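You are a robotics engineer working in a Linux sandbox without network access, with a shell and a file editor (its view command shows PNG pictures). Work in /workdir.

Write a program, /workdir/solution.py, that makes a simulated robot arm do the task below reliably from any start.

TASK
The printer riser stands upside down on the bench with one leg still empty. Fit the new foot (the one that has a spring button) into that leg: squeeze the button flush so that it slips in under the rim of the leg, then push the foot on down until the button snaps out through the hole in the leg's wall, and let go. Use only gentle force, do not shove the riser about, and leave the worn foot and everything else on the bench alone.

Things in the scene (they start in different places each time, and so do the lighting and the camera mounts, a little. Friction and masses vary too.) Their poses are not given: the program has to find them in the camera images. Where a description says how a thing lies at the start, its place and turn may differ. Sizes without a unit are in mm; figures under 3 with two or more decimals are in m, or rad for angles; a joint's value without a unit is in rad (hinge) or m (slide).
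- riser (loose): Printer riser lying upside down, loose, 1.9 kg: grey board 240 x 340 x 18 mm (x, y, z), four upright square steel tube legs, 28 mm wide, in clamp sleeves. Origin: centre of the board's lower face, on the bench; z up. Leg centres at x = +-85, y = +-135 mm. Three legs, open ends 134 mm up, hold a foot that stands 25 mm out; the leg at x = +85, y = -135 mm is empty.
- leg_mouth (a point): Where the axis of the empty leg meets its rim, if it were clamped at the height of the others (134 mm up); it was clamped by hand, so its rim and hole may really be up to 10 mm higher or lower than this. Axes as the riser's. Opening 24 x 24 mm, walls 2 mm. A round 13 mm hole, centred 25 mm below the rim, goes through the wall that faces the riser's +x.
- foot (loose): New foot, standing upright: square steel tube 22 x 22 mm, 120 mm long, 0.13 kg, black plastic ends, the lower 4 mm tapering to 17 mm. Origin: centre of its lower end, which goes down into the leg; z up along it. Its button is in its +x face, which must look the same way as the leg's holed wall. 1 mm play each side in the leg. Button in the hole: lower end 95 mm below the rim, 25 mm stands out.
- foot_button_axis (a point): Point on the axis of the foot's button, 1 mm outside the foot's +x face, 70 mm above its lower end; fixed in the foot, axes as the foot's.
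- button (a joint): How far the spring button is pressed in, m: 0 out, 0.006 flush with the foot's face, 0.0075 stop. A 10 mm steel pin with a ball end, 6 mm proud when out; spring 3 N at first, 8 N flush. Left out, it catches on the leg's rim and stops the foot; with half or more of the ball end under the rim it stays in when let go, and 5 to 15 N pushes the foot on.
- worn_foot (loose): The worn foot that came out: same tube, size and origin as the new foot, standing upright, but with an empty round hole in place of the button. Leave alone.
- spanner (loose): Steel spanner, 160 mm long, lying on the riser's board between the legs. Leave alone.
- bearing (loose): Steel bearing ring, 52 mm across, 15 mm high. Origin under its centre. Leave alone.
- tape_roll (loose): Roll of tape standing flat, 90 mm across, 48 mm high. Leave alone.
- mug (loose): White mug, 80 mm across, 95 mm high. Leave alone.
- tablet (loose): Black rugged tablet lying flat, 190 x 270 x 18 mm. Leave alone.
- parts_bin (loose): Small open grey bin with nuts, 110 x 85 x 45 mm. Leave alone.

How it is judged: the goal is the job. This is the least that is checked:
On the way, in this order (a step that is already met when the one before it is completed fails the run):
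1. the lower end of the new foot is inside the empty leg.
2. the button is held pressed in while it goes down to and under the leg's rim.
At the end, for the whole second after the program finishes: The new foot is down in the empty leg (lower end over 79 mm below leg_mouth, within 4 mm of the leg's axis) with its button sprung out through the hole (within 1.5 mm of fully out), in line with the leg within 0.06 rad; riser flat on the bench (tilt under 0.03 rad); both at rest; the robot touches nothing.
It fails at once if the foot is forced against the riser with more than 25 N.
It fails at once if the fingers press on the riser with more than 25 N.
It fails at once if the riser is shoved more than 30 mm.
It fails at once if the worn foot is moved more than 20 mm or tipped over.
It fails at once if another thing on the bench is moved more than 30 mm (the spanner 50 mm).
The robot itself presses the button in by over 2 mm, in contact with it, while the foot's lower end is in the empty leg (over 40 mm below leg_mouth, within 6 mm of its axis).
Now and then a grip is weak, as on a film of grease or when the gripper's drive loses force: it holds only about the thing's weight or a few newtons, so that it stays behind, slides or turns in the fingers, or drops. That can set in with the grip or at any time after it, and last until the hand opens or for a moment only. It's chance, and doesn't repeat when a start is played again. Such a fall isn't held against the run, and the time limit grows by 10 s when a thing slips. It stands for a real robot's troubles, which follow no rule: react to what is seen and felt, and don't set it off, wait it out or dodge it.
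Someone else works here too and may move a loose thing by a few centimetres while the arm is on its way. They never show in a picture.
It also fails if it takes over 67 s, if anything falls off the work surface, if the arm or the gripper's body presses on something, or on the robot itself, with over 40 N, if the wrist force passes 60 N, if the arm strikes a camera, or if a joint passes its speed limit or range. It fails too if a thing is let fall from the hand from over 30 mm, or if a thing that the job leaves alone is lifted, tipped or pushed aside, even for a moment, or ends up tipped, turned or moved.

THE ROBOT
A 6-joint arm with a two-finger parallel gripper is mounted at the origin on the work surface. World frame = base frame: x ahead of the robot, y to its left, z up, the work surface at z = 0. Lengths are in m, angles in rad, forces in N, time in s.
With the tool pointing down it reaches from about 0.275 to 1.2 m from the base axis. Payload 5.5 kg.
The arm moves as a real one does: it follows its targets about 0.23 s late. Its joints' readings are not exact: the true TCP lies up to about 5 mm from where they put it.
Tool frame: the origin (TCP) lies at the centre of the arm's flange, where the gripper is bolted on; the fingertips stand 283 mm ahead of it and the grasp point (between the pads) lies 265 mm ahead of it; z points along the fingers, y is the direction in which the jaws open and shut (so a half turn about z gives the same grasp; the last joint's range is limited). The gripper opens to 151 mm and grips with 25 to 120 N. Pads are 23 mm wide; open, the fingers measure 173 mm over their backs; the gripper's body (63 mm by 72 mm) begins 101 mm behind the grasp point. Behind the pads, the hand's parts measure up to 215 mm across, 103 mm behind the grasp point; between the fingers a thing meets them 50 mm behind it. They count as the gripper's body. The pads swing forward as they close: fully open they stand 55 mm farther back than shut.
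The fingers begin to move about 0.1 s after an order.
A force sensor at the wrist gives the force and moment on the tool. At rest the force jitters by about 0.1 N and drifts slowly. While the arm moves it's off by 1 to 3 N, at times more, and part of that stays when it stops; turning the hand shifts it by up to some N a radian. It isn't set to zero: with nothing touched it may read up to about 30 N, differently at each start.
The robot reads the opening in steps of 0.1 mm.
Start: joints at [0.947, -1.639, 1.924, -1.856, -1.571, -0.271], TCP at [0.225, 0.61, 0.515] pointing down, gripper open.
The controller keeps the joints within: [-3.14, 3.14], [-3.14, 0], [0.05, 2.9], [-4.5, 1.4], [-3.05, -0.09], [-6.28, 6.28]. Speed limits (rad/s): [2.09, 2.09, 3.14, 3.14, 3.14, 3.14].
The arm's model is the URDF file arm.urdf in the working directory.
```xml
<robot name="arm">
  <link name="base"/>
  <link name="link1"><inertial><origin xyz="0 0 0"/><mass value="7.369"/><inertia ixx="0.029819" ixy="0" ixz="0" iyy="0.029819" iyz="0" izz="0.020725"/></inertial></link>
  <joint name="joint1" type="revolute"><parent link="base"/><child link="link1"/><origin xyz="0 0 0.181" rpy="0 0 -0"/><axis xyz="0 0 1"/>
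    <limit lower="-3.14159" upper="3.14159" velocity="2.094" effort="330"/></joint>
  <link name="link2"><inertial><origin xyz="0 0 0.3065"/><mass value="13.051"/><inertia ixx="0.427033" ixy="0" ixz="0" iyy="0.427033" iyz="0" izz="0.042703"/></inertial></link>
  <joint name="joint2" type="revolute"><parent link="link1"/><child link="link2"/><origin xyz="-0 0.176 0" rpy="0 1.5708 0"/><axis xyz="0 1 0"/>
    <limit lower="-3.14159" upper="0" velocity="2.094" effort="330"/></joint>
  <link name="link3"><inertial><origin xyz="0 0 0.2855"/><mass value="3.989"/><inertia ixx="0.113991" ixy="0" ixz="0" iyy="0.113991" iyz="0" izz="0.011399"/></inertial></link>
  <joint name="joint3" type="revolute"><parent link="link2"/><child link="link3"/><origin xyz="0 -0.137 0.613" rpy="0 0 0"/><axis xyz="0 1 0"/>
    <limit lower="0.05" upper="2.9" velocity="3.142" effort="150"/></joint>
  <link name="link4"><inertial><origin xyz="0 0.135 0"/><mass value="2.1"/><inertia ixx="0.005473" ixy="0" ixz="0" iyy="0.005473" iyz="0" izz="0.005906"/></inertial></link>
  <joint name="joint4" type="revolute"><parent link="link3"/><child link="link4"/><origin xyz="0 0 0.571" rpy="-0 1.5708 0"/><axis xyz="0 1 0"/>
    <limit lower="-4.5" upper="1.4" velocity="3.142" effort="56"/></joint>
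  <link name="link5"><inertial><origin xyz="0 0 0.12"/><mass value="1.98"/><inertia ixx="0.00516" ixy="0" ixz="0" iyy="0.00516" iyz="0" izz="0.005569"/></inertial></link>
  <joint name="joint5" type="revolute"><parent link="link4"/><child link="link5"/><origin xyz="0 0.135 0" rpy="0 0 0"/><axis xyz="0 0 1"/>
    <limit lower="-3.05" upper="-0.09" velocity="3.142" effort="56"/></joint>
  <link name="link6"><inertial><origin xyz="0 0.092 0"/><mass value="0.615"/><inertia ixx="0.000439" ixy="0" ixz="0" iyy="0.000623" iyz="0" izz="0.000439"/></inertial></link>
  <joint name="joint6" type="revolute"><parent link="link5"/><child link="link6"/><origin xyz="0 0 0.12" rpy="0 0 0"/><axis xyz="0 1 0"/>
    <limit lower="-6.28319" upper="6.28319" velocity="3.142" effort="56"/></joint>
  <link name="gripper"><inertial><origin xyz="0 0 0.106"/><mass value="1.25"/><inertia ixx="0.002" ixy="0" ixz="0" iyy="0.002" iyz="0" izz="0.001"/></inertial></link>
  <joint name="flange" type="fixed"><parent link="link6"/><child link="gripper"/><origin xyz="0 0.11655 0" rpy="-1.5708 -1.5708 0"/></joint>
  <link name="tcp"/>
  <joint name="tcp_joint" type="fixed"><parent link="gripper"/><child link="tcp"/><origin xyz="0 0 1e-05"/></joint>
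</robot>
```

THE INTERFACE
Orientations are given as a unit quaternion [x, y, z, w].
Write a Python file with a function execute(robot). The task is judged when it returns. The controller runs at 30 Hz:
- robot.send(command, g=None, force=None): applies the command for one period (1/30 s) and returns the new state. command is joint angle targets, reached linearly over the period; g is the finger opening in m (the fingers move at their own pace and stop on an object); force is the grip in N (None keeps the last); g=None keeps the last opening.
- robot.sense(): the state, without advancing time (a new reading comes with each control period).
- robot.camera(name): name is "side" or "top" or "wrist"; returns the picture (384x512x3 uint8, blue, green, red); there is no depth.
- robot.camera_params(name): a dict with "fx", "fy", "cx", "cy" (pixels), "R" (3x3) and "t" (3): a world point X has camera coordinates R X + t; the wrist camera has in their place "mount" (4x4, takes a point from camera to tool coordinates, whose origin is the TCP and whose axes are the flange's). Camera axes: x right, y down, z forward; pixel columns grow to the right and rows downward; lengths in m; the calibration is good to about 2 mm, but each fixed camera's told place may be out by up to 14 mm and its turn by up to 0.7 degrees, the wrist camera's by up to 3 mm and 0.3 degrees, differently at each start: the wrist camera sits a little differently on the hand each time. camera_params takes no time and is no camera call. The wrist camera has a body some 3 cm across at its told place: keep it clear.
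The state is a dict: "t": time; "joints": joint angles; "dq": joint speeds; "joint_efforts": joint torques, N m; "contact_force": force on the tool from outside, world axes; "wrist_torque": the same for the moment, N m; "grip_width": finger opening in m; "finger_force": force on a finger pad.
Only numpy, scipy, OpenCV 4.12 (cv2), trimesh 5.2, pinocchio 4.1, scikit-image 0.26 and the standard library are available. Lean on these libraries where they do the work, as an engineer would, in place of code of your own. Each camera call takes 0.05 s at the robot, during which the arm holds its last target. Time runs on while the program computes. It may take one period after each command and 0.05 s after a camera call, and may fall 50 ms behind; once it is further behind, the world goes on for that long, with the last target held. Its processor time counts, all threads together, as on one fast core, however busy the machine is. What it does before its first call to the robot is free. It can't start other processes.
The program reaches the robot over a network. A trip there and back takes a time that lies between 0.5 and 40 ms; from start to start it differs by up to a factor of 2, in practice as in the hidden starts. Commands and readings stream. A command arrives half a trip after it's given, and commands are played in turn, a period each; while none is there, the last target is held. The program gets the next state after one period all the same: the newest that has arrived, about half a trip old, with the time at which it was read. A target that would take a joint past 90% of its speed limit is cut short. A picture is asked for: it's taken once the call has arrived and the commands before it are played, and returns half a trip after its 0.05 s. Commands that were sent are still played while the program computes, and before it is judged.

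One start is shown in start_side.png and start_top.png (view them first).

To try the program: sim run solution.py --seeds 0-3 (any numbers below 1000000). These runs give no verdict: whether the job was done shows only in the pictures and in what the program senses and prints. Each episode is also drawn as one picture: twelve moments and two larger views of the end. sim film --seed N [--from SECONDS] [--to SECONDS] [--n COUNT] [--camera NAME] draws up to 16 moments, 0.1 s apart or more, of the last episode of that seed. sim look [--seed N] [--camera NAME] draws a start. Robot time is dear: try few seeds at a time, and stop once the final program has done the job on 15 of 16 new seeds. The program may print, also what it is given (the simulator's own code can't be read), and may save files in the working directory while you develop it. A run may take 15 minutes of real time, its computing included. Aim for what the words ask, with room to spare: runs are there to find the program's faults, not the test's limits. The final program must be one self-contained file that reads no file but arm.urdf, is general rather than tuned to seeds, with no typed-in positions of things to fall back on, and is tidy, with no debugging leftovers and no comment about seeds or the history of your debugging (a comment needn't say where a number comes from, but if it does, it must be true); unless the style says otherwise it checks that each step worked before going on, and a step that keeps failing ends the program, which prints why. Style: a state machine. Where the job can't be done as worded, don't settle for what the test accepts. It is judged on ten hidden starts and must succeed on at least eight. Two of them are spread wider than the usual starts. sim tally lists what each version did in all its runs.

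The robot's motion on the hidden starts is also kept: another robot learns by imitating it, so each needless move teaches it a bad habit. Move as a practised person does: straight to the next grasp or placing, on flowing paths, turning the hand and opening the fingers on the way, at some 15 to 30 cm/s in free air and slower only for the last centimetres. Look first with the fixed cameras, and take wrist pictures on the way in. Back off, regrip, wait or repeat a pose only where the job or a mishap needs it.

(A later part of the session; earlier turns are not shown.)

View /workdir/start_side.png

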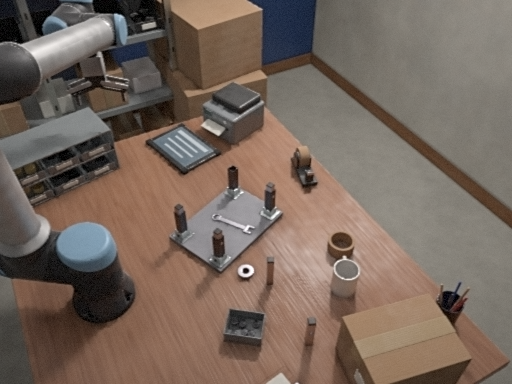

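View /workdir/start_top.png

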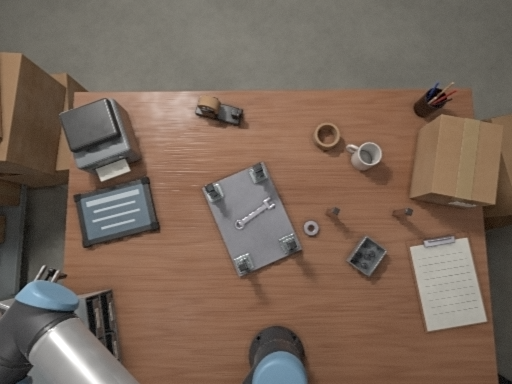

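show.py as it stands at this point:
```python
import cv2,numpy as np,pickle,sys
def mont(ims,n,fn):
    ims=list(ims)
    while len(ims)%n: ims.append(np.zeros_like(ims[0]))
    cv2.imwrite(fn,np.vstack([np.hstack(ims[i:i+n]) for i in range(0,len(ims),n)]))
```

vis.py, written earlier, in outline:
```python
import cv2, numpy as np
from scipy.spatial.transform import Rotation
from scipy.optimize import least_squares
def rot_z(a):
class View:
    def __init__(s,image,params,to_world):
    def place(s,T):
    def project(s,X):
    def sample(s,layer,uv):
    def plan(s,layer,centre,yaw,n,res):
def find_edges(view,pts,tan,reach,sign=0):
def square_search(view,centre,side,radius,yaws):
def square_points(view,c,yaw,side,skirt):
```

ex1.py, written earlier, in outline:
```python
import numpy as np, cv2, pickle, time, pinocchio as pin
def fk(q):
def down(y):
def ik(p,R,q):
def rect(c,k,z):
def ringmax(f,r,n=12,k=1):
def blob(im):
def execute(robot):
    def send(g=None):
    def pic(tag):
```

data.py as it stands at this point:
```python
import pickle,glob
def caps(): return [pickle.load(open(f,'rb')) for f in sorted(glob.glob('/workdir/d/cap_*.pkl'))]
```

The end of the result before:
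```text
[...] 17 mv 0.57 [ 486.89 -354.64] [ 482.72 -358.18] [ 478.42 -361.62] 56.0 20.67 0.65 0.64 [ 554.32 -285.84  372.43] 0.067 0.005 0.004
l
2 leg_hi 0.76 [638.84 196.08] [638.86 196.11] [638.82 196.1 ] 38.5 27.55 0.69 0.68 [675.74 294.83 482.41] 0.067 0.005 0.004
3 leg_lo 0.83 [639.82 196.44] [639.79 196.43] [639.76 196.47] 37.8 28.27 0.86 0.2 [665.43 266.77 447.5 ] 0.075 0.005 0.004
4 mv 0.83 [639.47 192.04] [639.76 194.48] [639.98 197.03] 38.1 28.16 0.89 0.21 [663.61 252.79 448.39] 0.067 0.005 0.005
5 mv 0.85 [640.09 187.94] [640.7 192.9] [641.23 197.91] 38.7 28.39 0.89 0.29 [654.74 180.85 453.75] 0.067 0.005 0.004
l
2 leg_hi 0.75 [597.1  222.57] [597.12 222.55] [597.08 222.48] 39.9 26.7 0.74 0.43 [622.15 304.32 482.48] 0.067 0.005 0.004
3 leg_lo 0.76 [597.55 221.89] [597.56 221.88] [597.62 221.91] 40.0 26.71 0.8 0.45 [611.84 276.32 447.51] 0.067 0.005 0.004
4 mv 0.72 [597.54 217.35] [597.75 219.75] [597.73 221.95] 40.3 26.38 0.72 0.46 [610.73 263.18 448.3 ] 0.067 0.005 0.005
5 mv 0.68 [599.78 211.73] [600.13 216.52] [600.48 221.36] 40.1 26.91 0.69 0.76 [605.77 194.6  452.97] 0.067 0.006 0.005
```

```bash
cd /workdir; cat > t6.py <<'E'
from show import *
from vis import *
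import glob,time
from ex1 import fk
O=[pickle.load(open(f,'rb')) for f in sorted(glob.glob('d/ex1*'))]
T=[]
for k,c0,side,sk,idx in [(0,[.584,-.324,.12],.022,.004,[7,12,13,16,20]),(0,[.446,-.10,.12],.022,.004,[1,8]),(1,[.478,-.362,.12],.022,.004,[13,14,16]),(0,[.64,.196,.134],.028,0,[2,3,5]),(1,[.597,.222,.134],.028,0,[2,3,5])]:
  o=O[k];c=np.array(c0)
  for i in idx:
      p=o['pics'][i]
      q=p['b']['joints']-.05*p['b']['dq']
      v=View(p['im'],o['wrist_p'],fk(q)@o['wrist_p']['mount'])
      s,cc,y=square_search(v,c,side,.05,np.arange(15)*np.pi/30)
      cc,y,sd,ql,rr=fit_square(v,cc,y,side,sk,False)
      u=v.project(cc).round();r=30;S=8
      t=cv2.resize(cv2.getRectSubPix(v.image,(2*r+1,2*r+1),tuple(u)),None,fx=S,fy=S,interpolation=cv2.INTER_NEAREST)
      for P in v.project(square_points(v,cc,y,side,sk)[0]): cv2.circle(t,tuple(((P-u+r+.5)*S).astype(int)),2,(0,255,0),-1)
      T.append(t)
mont(T,4,'m.png')
E
python3 t6.py
```

View /workdir/m.png

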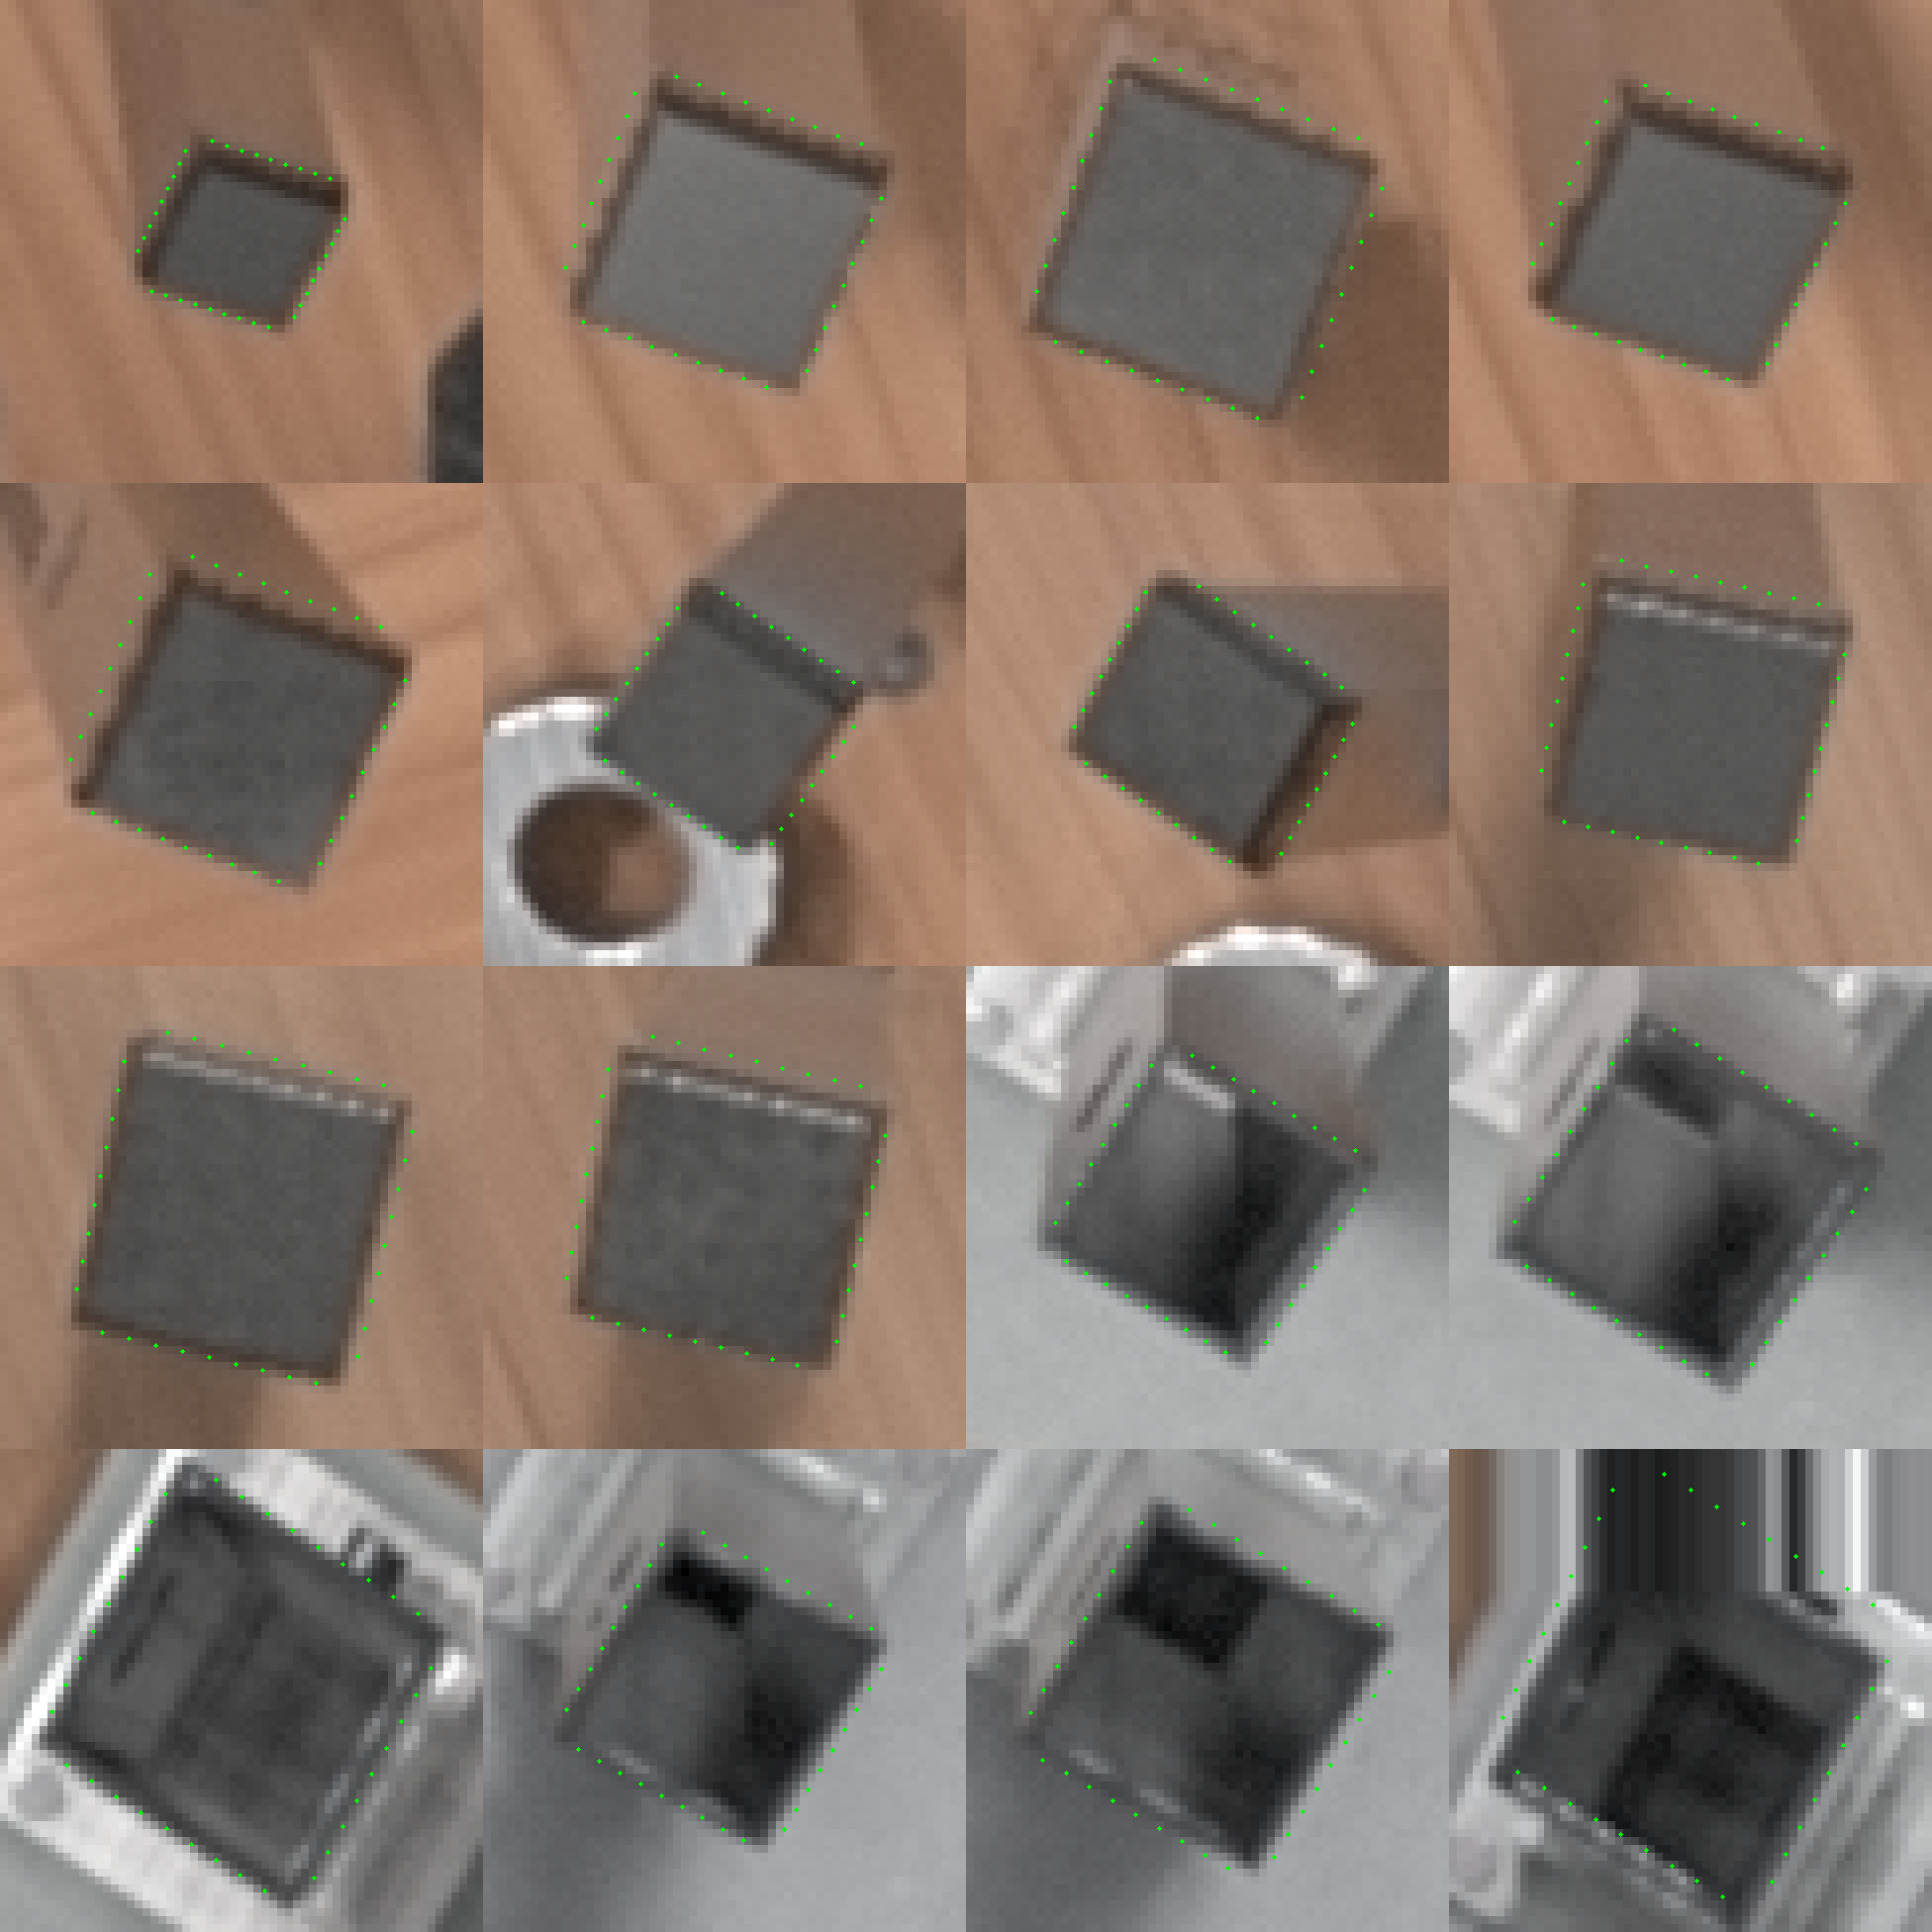

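```bash
cd /workdir; cat > fixed.py <<'E'
from vis import *
BOARD=np.array([.24,.34,.018]);LEG=np.array([.085,-.135,.134]);FOOT_LEN=.12
MAP_CENTRE=np.array([.6,0,0]);MAP_RES=.003;MAP_N=190
def fixed_view(image,p):
    T=np.eye(4);T[:3,:3]=p['R'];T[:3,3]=p['t'];return View(image,p,np.linalg.inv(T))
def bench_map(view,z):
    return view.plan(view.colour,MAP_CENTRE+[0,0,z],0,MAP_N,MAP_RES)
def map_xy(u,v): return MAP_CENTRE[:2]+(np.array([u,v],float).T-MAP_N)*MAP_RES
def warmth(c): return np.log((c[...,2]+4)/(c[...,0]+4))
def find_riser(top):
    w=warmth(bench_map(top,BOARD[2])); wood=np.percentile(w,70)
    grey=np.clip(1.5-2*np.abs(w)/wood,0,1).astype(np.float32)
    small=cv2.resize(grey,None,fx=1/3,fy=1/3,interpolation=cv2.INTER_AREA); res=3*MAP_RES
    g=np.mgrid[-28:29,-28:29][::-1]*res;best=(-9,)
    for yaw in np.arange(0,np.pi,np.pi/36):
        c,s=np.cos(yaw),np.sin(yaw)
        d=np.maximum(np.abs(c*g[0]+s*g[1])-BOARD[0]/2,np.abs(c*g[1]-s*g[0])-BOARD[1]/2)
        a=(d<0)&(d>-.04);b=(d>0)&(d<.03)
        sc=cv2.filter2D(small,-1,a/a.sum()-b/b.sum(),borderType=cv2.BORDER_REPLICATE)
        v,u=np.unravel_index(sc.argmax(),sc.shape)
        if sc[v,u]>best[0]: best=(sc[v,u],np.r_[map_xy(3*u+1,3*v+1),yaw])
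    return best[0],fit_board(top,best[1],(.012,.006,.004))
def board_points(x):
    P=[];T=[];N=[]
    for k in range(4):
        R=rot_z(x[2]+k*np.pi/2)
        P.append(np.r_[x[:2],BOARD[2]]+R[:,0]*BOARD[k%2]/2+np.linspace(-.42,.42,15)[:,None]*BOARD[1-k%2]*R[:,1]);N.append(np.tile(R[:,0],(15,1)))
    return np.vstack(P),np.vstack(N)
def fit_board(view,x,reaches):
    layer=cv2.GaussianBlur(view.colour[...,2]-1.5*view.colour[...,0],(0,0),1)
    for reach in reaches:
        P,N=board_points(x);d=np.linspace(-reach-.003,reach+.003,31)
        prof=view.sample(layer,view.project(P[:,None]+d[None,:,None]*N[:,None]))
        off=d[1:-1][np.argmax(prof[:,2:]-prof[:,:-2],1)]
        r=P-np.r_[x[:2],0];J=np.c_[N[:,:2],r[:,0]*N[:,1]-r[:,1]*N[:,0]];dx=np.zeros(3)
        for _ in range(8):
            W=1/(1+((off-J@dx)/(reach/3))**2);dx=np.linalg.solve(J.T@(J*W[:,None]),J.T@(W*off))
        x=x+dx
    return x
def ring(f,r,n=12):
    return np.sort([np.roll(f,(int(round(r*np.sin(a))),int(round(r*np.cos(a)))),(0,1)) for a in np.arange(n)*2*np.pi/n],0)
def cap_map(view):
    im=bench_map(view,FOOT_LEN)
    ch=cv2.GaussianBlur(im[...,2]-im[...,0],(0,0),1);red=cv2.GaussianBlur(im[...,2],(0,0),1.5)
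    rc=ring(ch,8)[3];rr=ring(red,7)[4]
    return np.sqrt(np.clip((rc-ch)/np.maximum(rc,20),0,1)*np.clip((rr-red)/np.maximum(rr,30),0,1)),im
E
cat > t7.py <<'E'
from fixed import *
from data import *
from show import *
import time
np.set_printoptions(suppress=True,precision=3,linewidth=200)
T=[]
for i,c in enumerate(caps()):
    top=fixed_view(c['top'],c['top_p']);side=fixed_view(c['side'],c['side_p'])
    t=time.time();s,x=find_riser(top);xs=fit_board(side,x,(.035,.02,.01,.005))
    print(i,round(s,2),x,xs-x,time.time()-t)
    for v,xx in ((top,x),(side,xs)):
      for sg in (1,-1):
        L=np.r_[xx[:2],0]+rot_z(xx[2])@(LEG*[sg,sg,1]);u=v.project(L).round();r=19;S=6
        t=cv2.resize(cv2.getRectSubPix(v.image,(2*r+1,2*r+1),tuple(u)),None,fx=S,fy=S,interpolation=cv2.INTER_CUBIC)
        for P in v.project(np.array([L,L+[0,0,.025]])): cv2.circle(t,tuple(((P-u+r+.5)*S).astype(int)),2,(0,255,0),-1)
        T.append(t)
mont(T,8,'m.png')
E
python3 t7.py
```

View /workdir/m.png

```text
0 0.9 [0.635 0.081 0.876] [ 0.004 -0.038 -0.006] 0.07854771614074707
1 0.88 [0.601 0.051 2.244] [-0.023 -0.004  0.022] 0.08502030372619629
2 0.87 [0.556 0.059 2.294] [ 0.    -0.003  0.003] 0.08245968818664551
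3 0.87 [0.525 0.222 1.951] [0.006 0.018 0.006] 0.08013653755187988
4 0.9 [0.538 0.201 0.013] [-0.006 -0.006  0.017] 0.08281970024108887
5 0.9 [0.499 0.061 3.056] [-0.001  0.01   0.02 ] 0.07953214645385742
6 0.9 [0.475 0.189 2.807] [ 0.019  0.013 -0.012] 0.07679224014282227
7 0.9 [0.555 0.162 1.051] [-0.011 -0.024  0.007] 0.0848531723022461
8 0.86 [0.505 0.193 1.452] [-0.031  0.006  0.012] 0.0810401439666748
9 0.87 [0.574 0.063 2.038] [-0.01   0.015 -0.002] 0.07093214988708496
10 0.88 [0.485 0.185 0.058] [ 0.016  0.009 -0.001] 0.07834291458129883
11 0.9 [0.545 0.151 0.499] [-0.004  0.023  0.011] 0.08182859420776367
12 0.8 [0.526 0.185 0.814] [-0.026 -0.01  -0.   ] 0.08349609375
13 0.88 [0.53  0.198 2.307] [-0.02  -0.002  0.02 ] 0.08167672157287598
14 0.88 [0.608 0.187 0.326] [-0.005 -0.022 -0.003] 0.08073973655700684
15 0.87 [0.453 0.218 0.147] [-0.007 -0.012 -0.011] 0.08073282241821289
```

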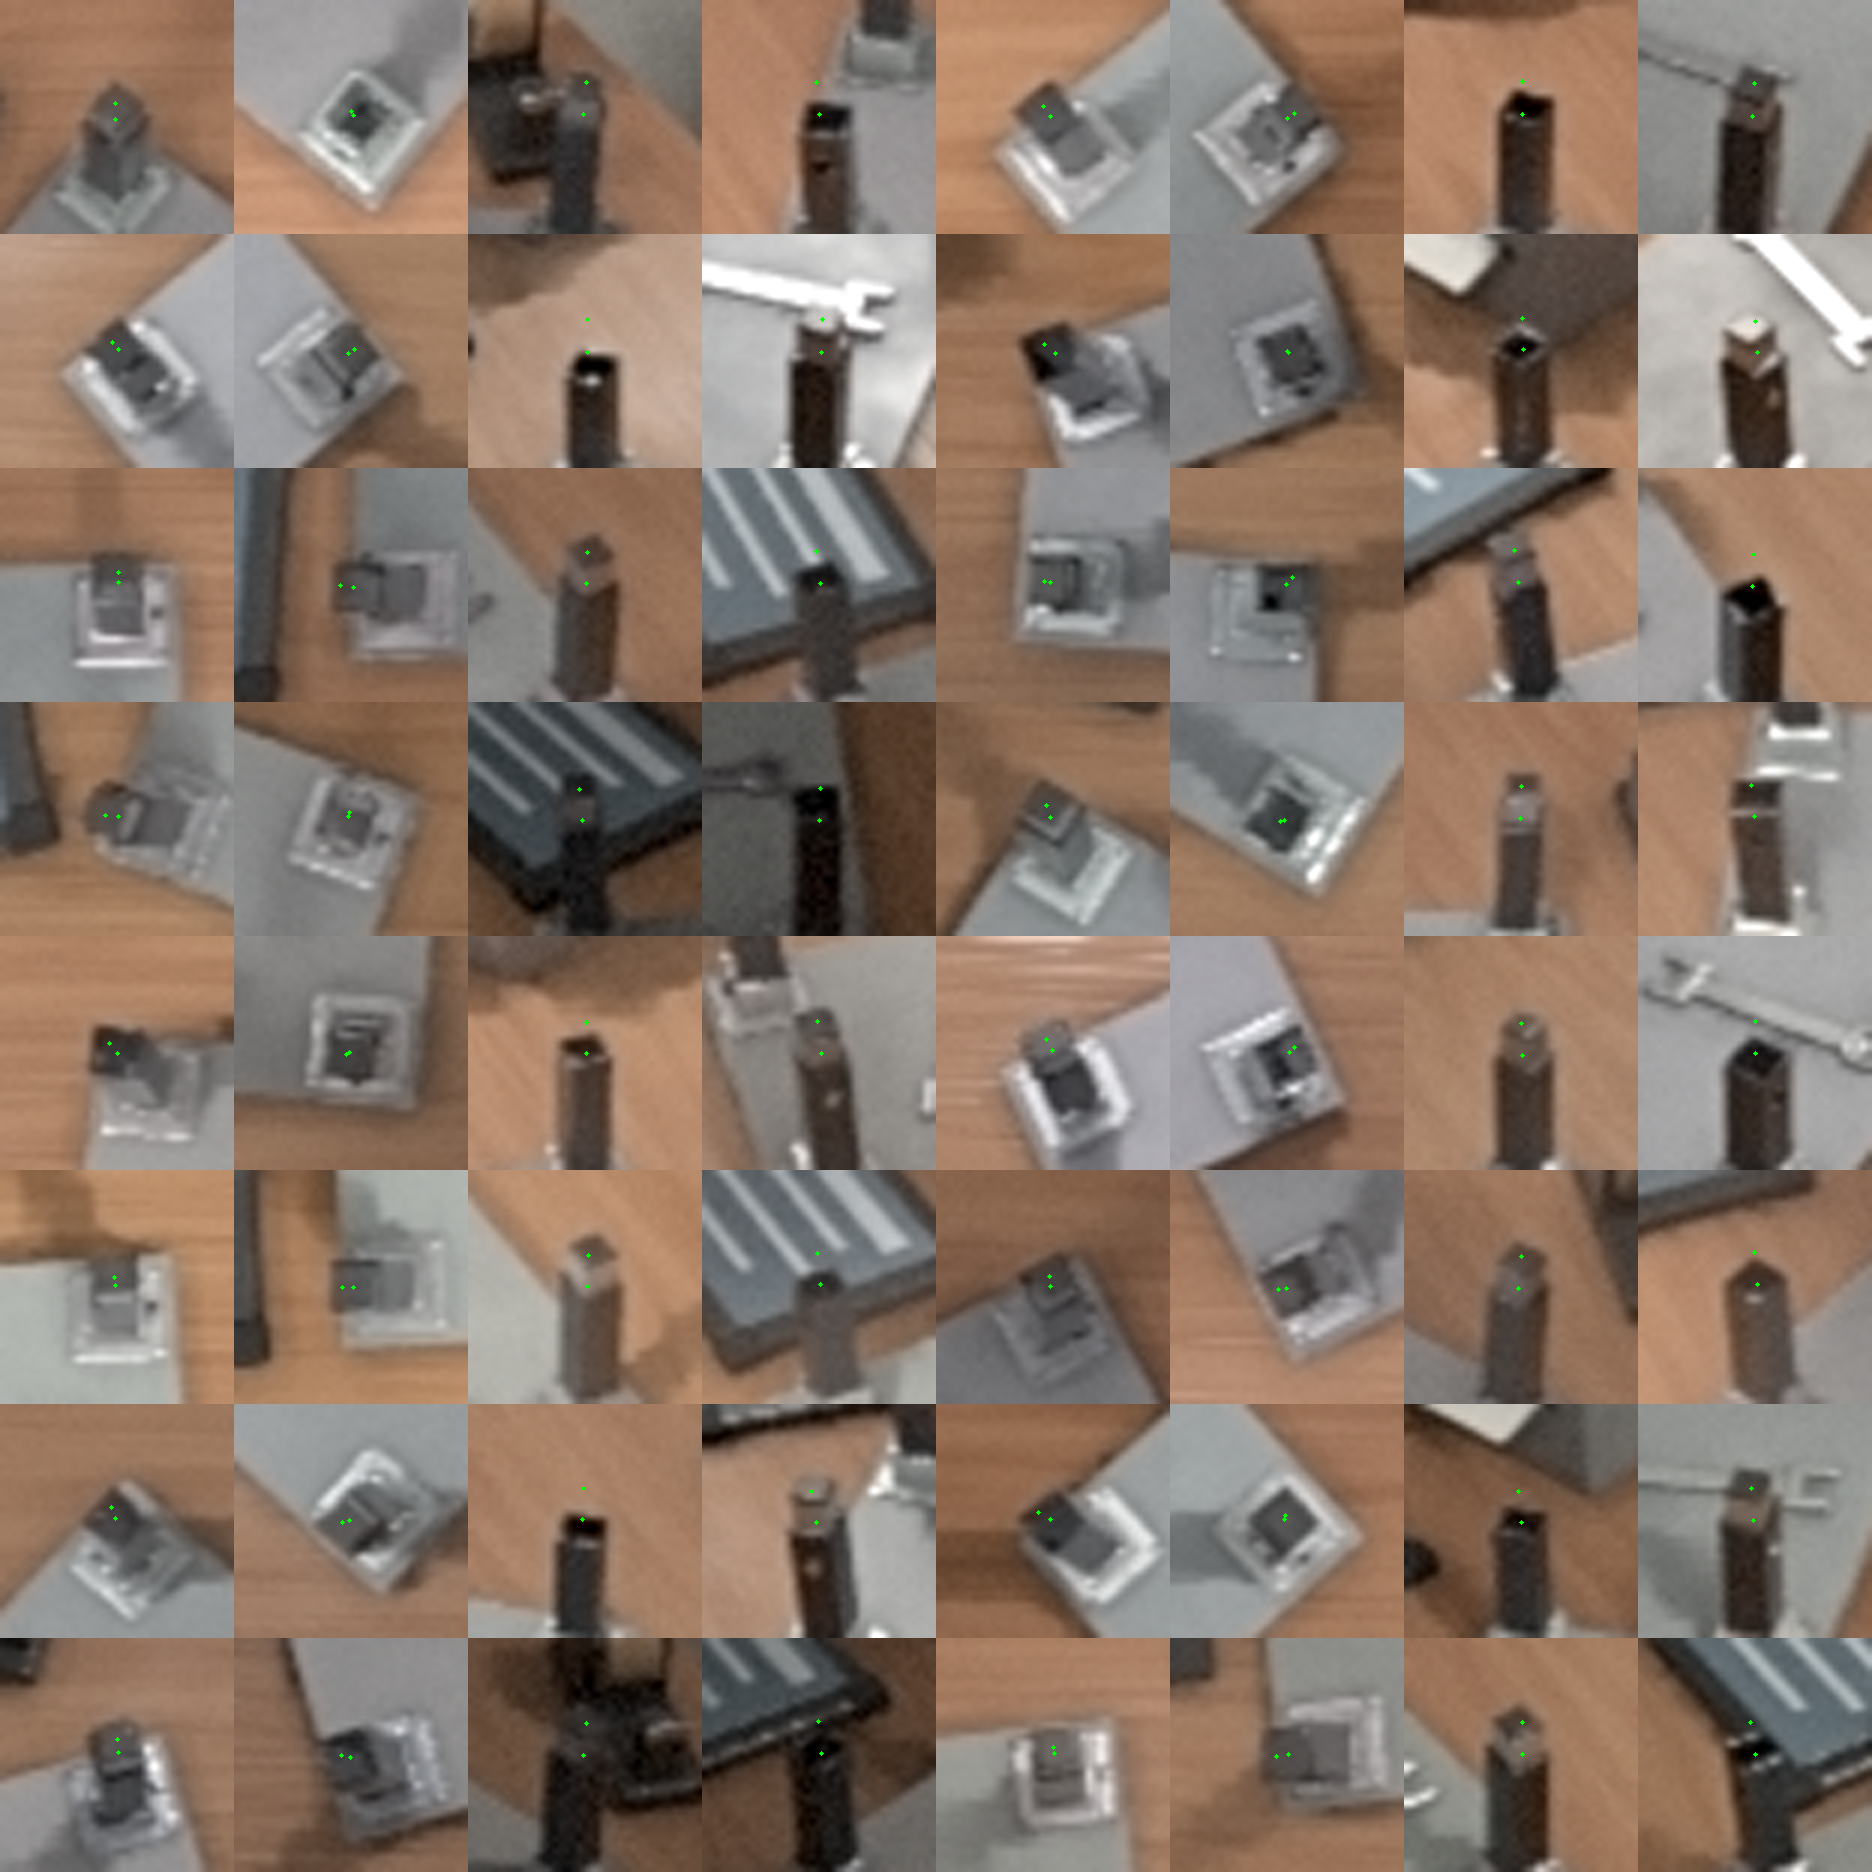

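```bash
cd /workdir; cat >> fixed.py <<'E'
def mouth_shade(view,pose,sign):
    c=np.r_[pose[:2],0]+rot_z(pose[2])@(LEG*[sign,sign,1])
    g=np.array([[x,y,z] for x in(-.003,0,.003) for y in(-.003,0,.003) for z in np.linspace(-.002,.014,9)])
    return np.log(8+view.sample(cv2.GaussianBlur(view.grey,(0,0),.7),view.project(c+g)[None]).min())
def find_feet(top,side,riser,shift):
    a,im=cap_map(top);b,_=cap_map(side)
    b=np.roll(b,tuple(np.round(-shift[::-1]/MAP_RES).astype(int)),(0,1))
    w=warmth(cv2.GaussianBlur(im,(0,0),1));wood=cv2.medianBlur(np.clip(w*250,0,255).astype(np.uint8),61)/250
    score=a*(.1+cv2.dilate(b,cv2.getStructuringElement(cv2.MORPH_ELLIPSE,(11,11))))
    v,u=np.nonzero((a==cv2.dilate(a,np.ones((9,9))))&(a>.15)); out=[]
    for v,u in zip(v,u):
        xy=map_xy(u,v); l=np.abs(rot_z(-riser[2])[:2,:2]@(xy-riser[:2]))-BOARD[:2]/2
        if l.max()<.005 or not .3<np.hypot(*xy)<.95 or min(u,v)<25 or max(u,v)>2*MAP_N-25: continue
        p=w[v-12:v+13,u-12:u+13];r=np.hypot(*np.mgrid[-12:13,-12:13])
        around=p[(r>7)&(r<12)];ref=wood[v,u]
        bare=np.mean(np.abs(around-ref)<.25*ref)
        dip=np.clip((np.median(around)-w[v,u])/ref/.25,0.2,1)
        out.append((score[v,u]*bare**1*dip,xy,a[v,u],bare,dip))
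    return sorted(out,key=lambda o:-o[0])
E
cat > t7.py <<'E'
from fixed import *
from data import *
from show import *
import time
np.set_printoptions(suppress=True,precision=2,linewidth=200)
tr=[1,0,0,0,1,1,1,1,0,1,1,1,0,0,1,1]
for i,c in enumerate(caps()):
    top=fixed_view(c['top'],c['top_p']);side=fixed_view(c['side'],c['side_p'])
    s,x=find_riser(top);xs=fit_board(side,x,(.035,.02,.01,.005))
    t=time.time();F=find_feet(top,side,x,(xs-x)[:2])
    print(i,[round(float((mouth_shade(v,p,-1)-mouth_shade(v,p,1))*(1-2*tr[i])),2) for v,p in((side,xs),(top,x))],*[np.r_[f[0],f[1],f[2:]] for f in F[:4]],round(time.time()-t,2))
E
python3 t7.py
```

```text
0 [1.2, 0.38] [ 0.31  0.52 -0.2   0.48  0.94  1.  ] [ 0.3   0.53 -0.26  0.48  0.93  1.  ] [0.06 0.77 0.15 0.23 0.67 1.  ] [0.06 0.79 0.21 0.26 0.44 1.  ] 0.11
1 [1.75, 0.01] [ 0.29  0.59 -0.32  0.46  1.    1.  ] [0.07 0.81 0.19 0.3  0.5  1.  ] [0.06 0.83 0.11 0.2  0.69 0.99] [0.06 0.39 0.35 0.47 0.65 1.  ] 0.1
2 [0.4, 0.03] [ 0.28  0.48 -0.38  0.46  1.    1.  ] [ 0.25  0.61 -0.31  0.51  0.95  1.  ] [0.07 0.8  0.19 0.36 0.56 1.  ] [0.05 0.42 0.33 0.43 0.68 1.  ] 0.09
3 [1.61, 0.44] [ 0.31  0.5  -0.2   0.54  1.    1.  ] [ 0.31  0.53 -0.29  0.52  1.    1.  ] [0.08 0.82 0.2  0.44 0.5  0.96] [0.05 0.84 0.23 0.29 0.65 1.  ] 0.09
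4 [0.84, 0.07] [ 0.29  0.44 -0.2   0.51  0.99  1.  ] [ 0.25  0.51 -0.16  0.44  1.    1.  ] [0.08 0.79 0.19 0.33 0.55 1.  ] [0.07 0.81 0.22 0.29 0.69 1.  ] 0.09
5 [2.09, 0.45] [ 0.31  0.58 -0.22  0.49  1.    1.  ] [ 0.29  0.53 -0.43  0.48  0.94  1.  ] [0.08 0.82 0.11 0.21 0.68 1.  ] [0.07 0.8  0.19 0.28 0.56 1.  ] 0.09
6 [1.54, 0.01] [ 0.26  0.52 -0.19  0.38  1.    1.  ] [ 0.24  0.55 -0.27  0.42  0.95  1.  ] [0.05 0.82 0.22 0.3  0.61 1.  ] [0.05 0.8  0.19 0.21 0.45 1.  ] 0.1
7 [0.64, 0.27] [ 0.27  0.49 -0.41  0.54  1.    1.  ] [ 0.26  0.48 -0.23  0.53  0.96  1.  ] [0.06 0.82 0.21 0.28 0.58 1.  ] [0.05 0.8  0.18 0.25 0.46 1.  ] 0.09
8 [0.66, 0.24] [ 0.27  0.61 -0.23  0.47  0.98  1.  ] [ 0.21  0.52 -0.32  0.41  1.    1.  ] [0.05 0.82 0.2  0.27 0.54 1.  ] [0.05 0.84 0.12 0.21 0.68 1.  ] 0.11
9 [1.06, 0.31] [ 0.25  0.54 -0.21  0.5   0.93  1.  ] [ 0.24  0.51 -0.26  0.52  0.95  1.  ] [ 0.07  0.42 -0.31  0.28  0.56  1.  ] [0.07 0.79 0.19 0.36 0.44 1.  ] 0.11
10 [0.78, 0.06] [ 0.27  0.49 -0.38  0.52  0.99  1.  ] [ 0.25  0.57 -0.17  0.49  1.    1.  ] [0.06 0.37 0.37 0.4  0.66 1.  ] [0.05 0.79 0.19 0.27 0.43 1.  ] 0.11
11 [0.33, -0.18] [ 0.24  0.58 -0.29  0.43  0.99  1.  ] [ 0.22  0.53 -0.21  0.42  1.    1.  ] [0.04 0.82 0.26 0.5  0.75 1.  ] [0.03 0.8  0.2  0.24 0.47 0.79] 0.11
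12 [1.56, 0.33] [ 0.26  0.54 -0.33  0.42  1.    1.  ] [ 0.25  0.42 -0.17  0.45  0.96  1.  ] [0.05 0.82 0.2  0.21 0.57 1.  ] [0.04 0.84 0.12 0.15 0.66 1.  ] 0.1
13 [1.25, 0.41] [ 0.2   0.54 -0.18  0.37  0.93  1.  ] [ 0.16  0.56 -0.3   0.27  0.96  1.  ] [0.06 0.79 0.14 0.27 0.57 1.  ] [0.05 0.39 0.42 0.47 0.59 1.  ] 0.1
14 [1.52, 0.4] [ 0.3   0.49 -0.34  0.53  1.    1.  ] [ 0.28  0.57 -0.25  0.47  0.9   1.  ] [0.08 0.8  0.21 0.24 0.56 1.  ] [0.04 0.82 0.27 0.47 0.89 1.  ] 0.09
15 [1.73, 0.26] [ 0.21  0.52 -0.34  0.34  0.99  1.  ] [ 0.11  0.58 -0.35  0.29  0.86  1.  ] [ 0.07  0.38 -0.28  0.23  0.59  1.  ] [0.04 0.55 0.42 0.33 0.43 1.  ] 0.11
```

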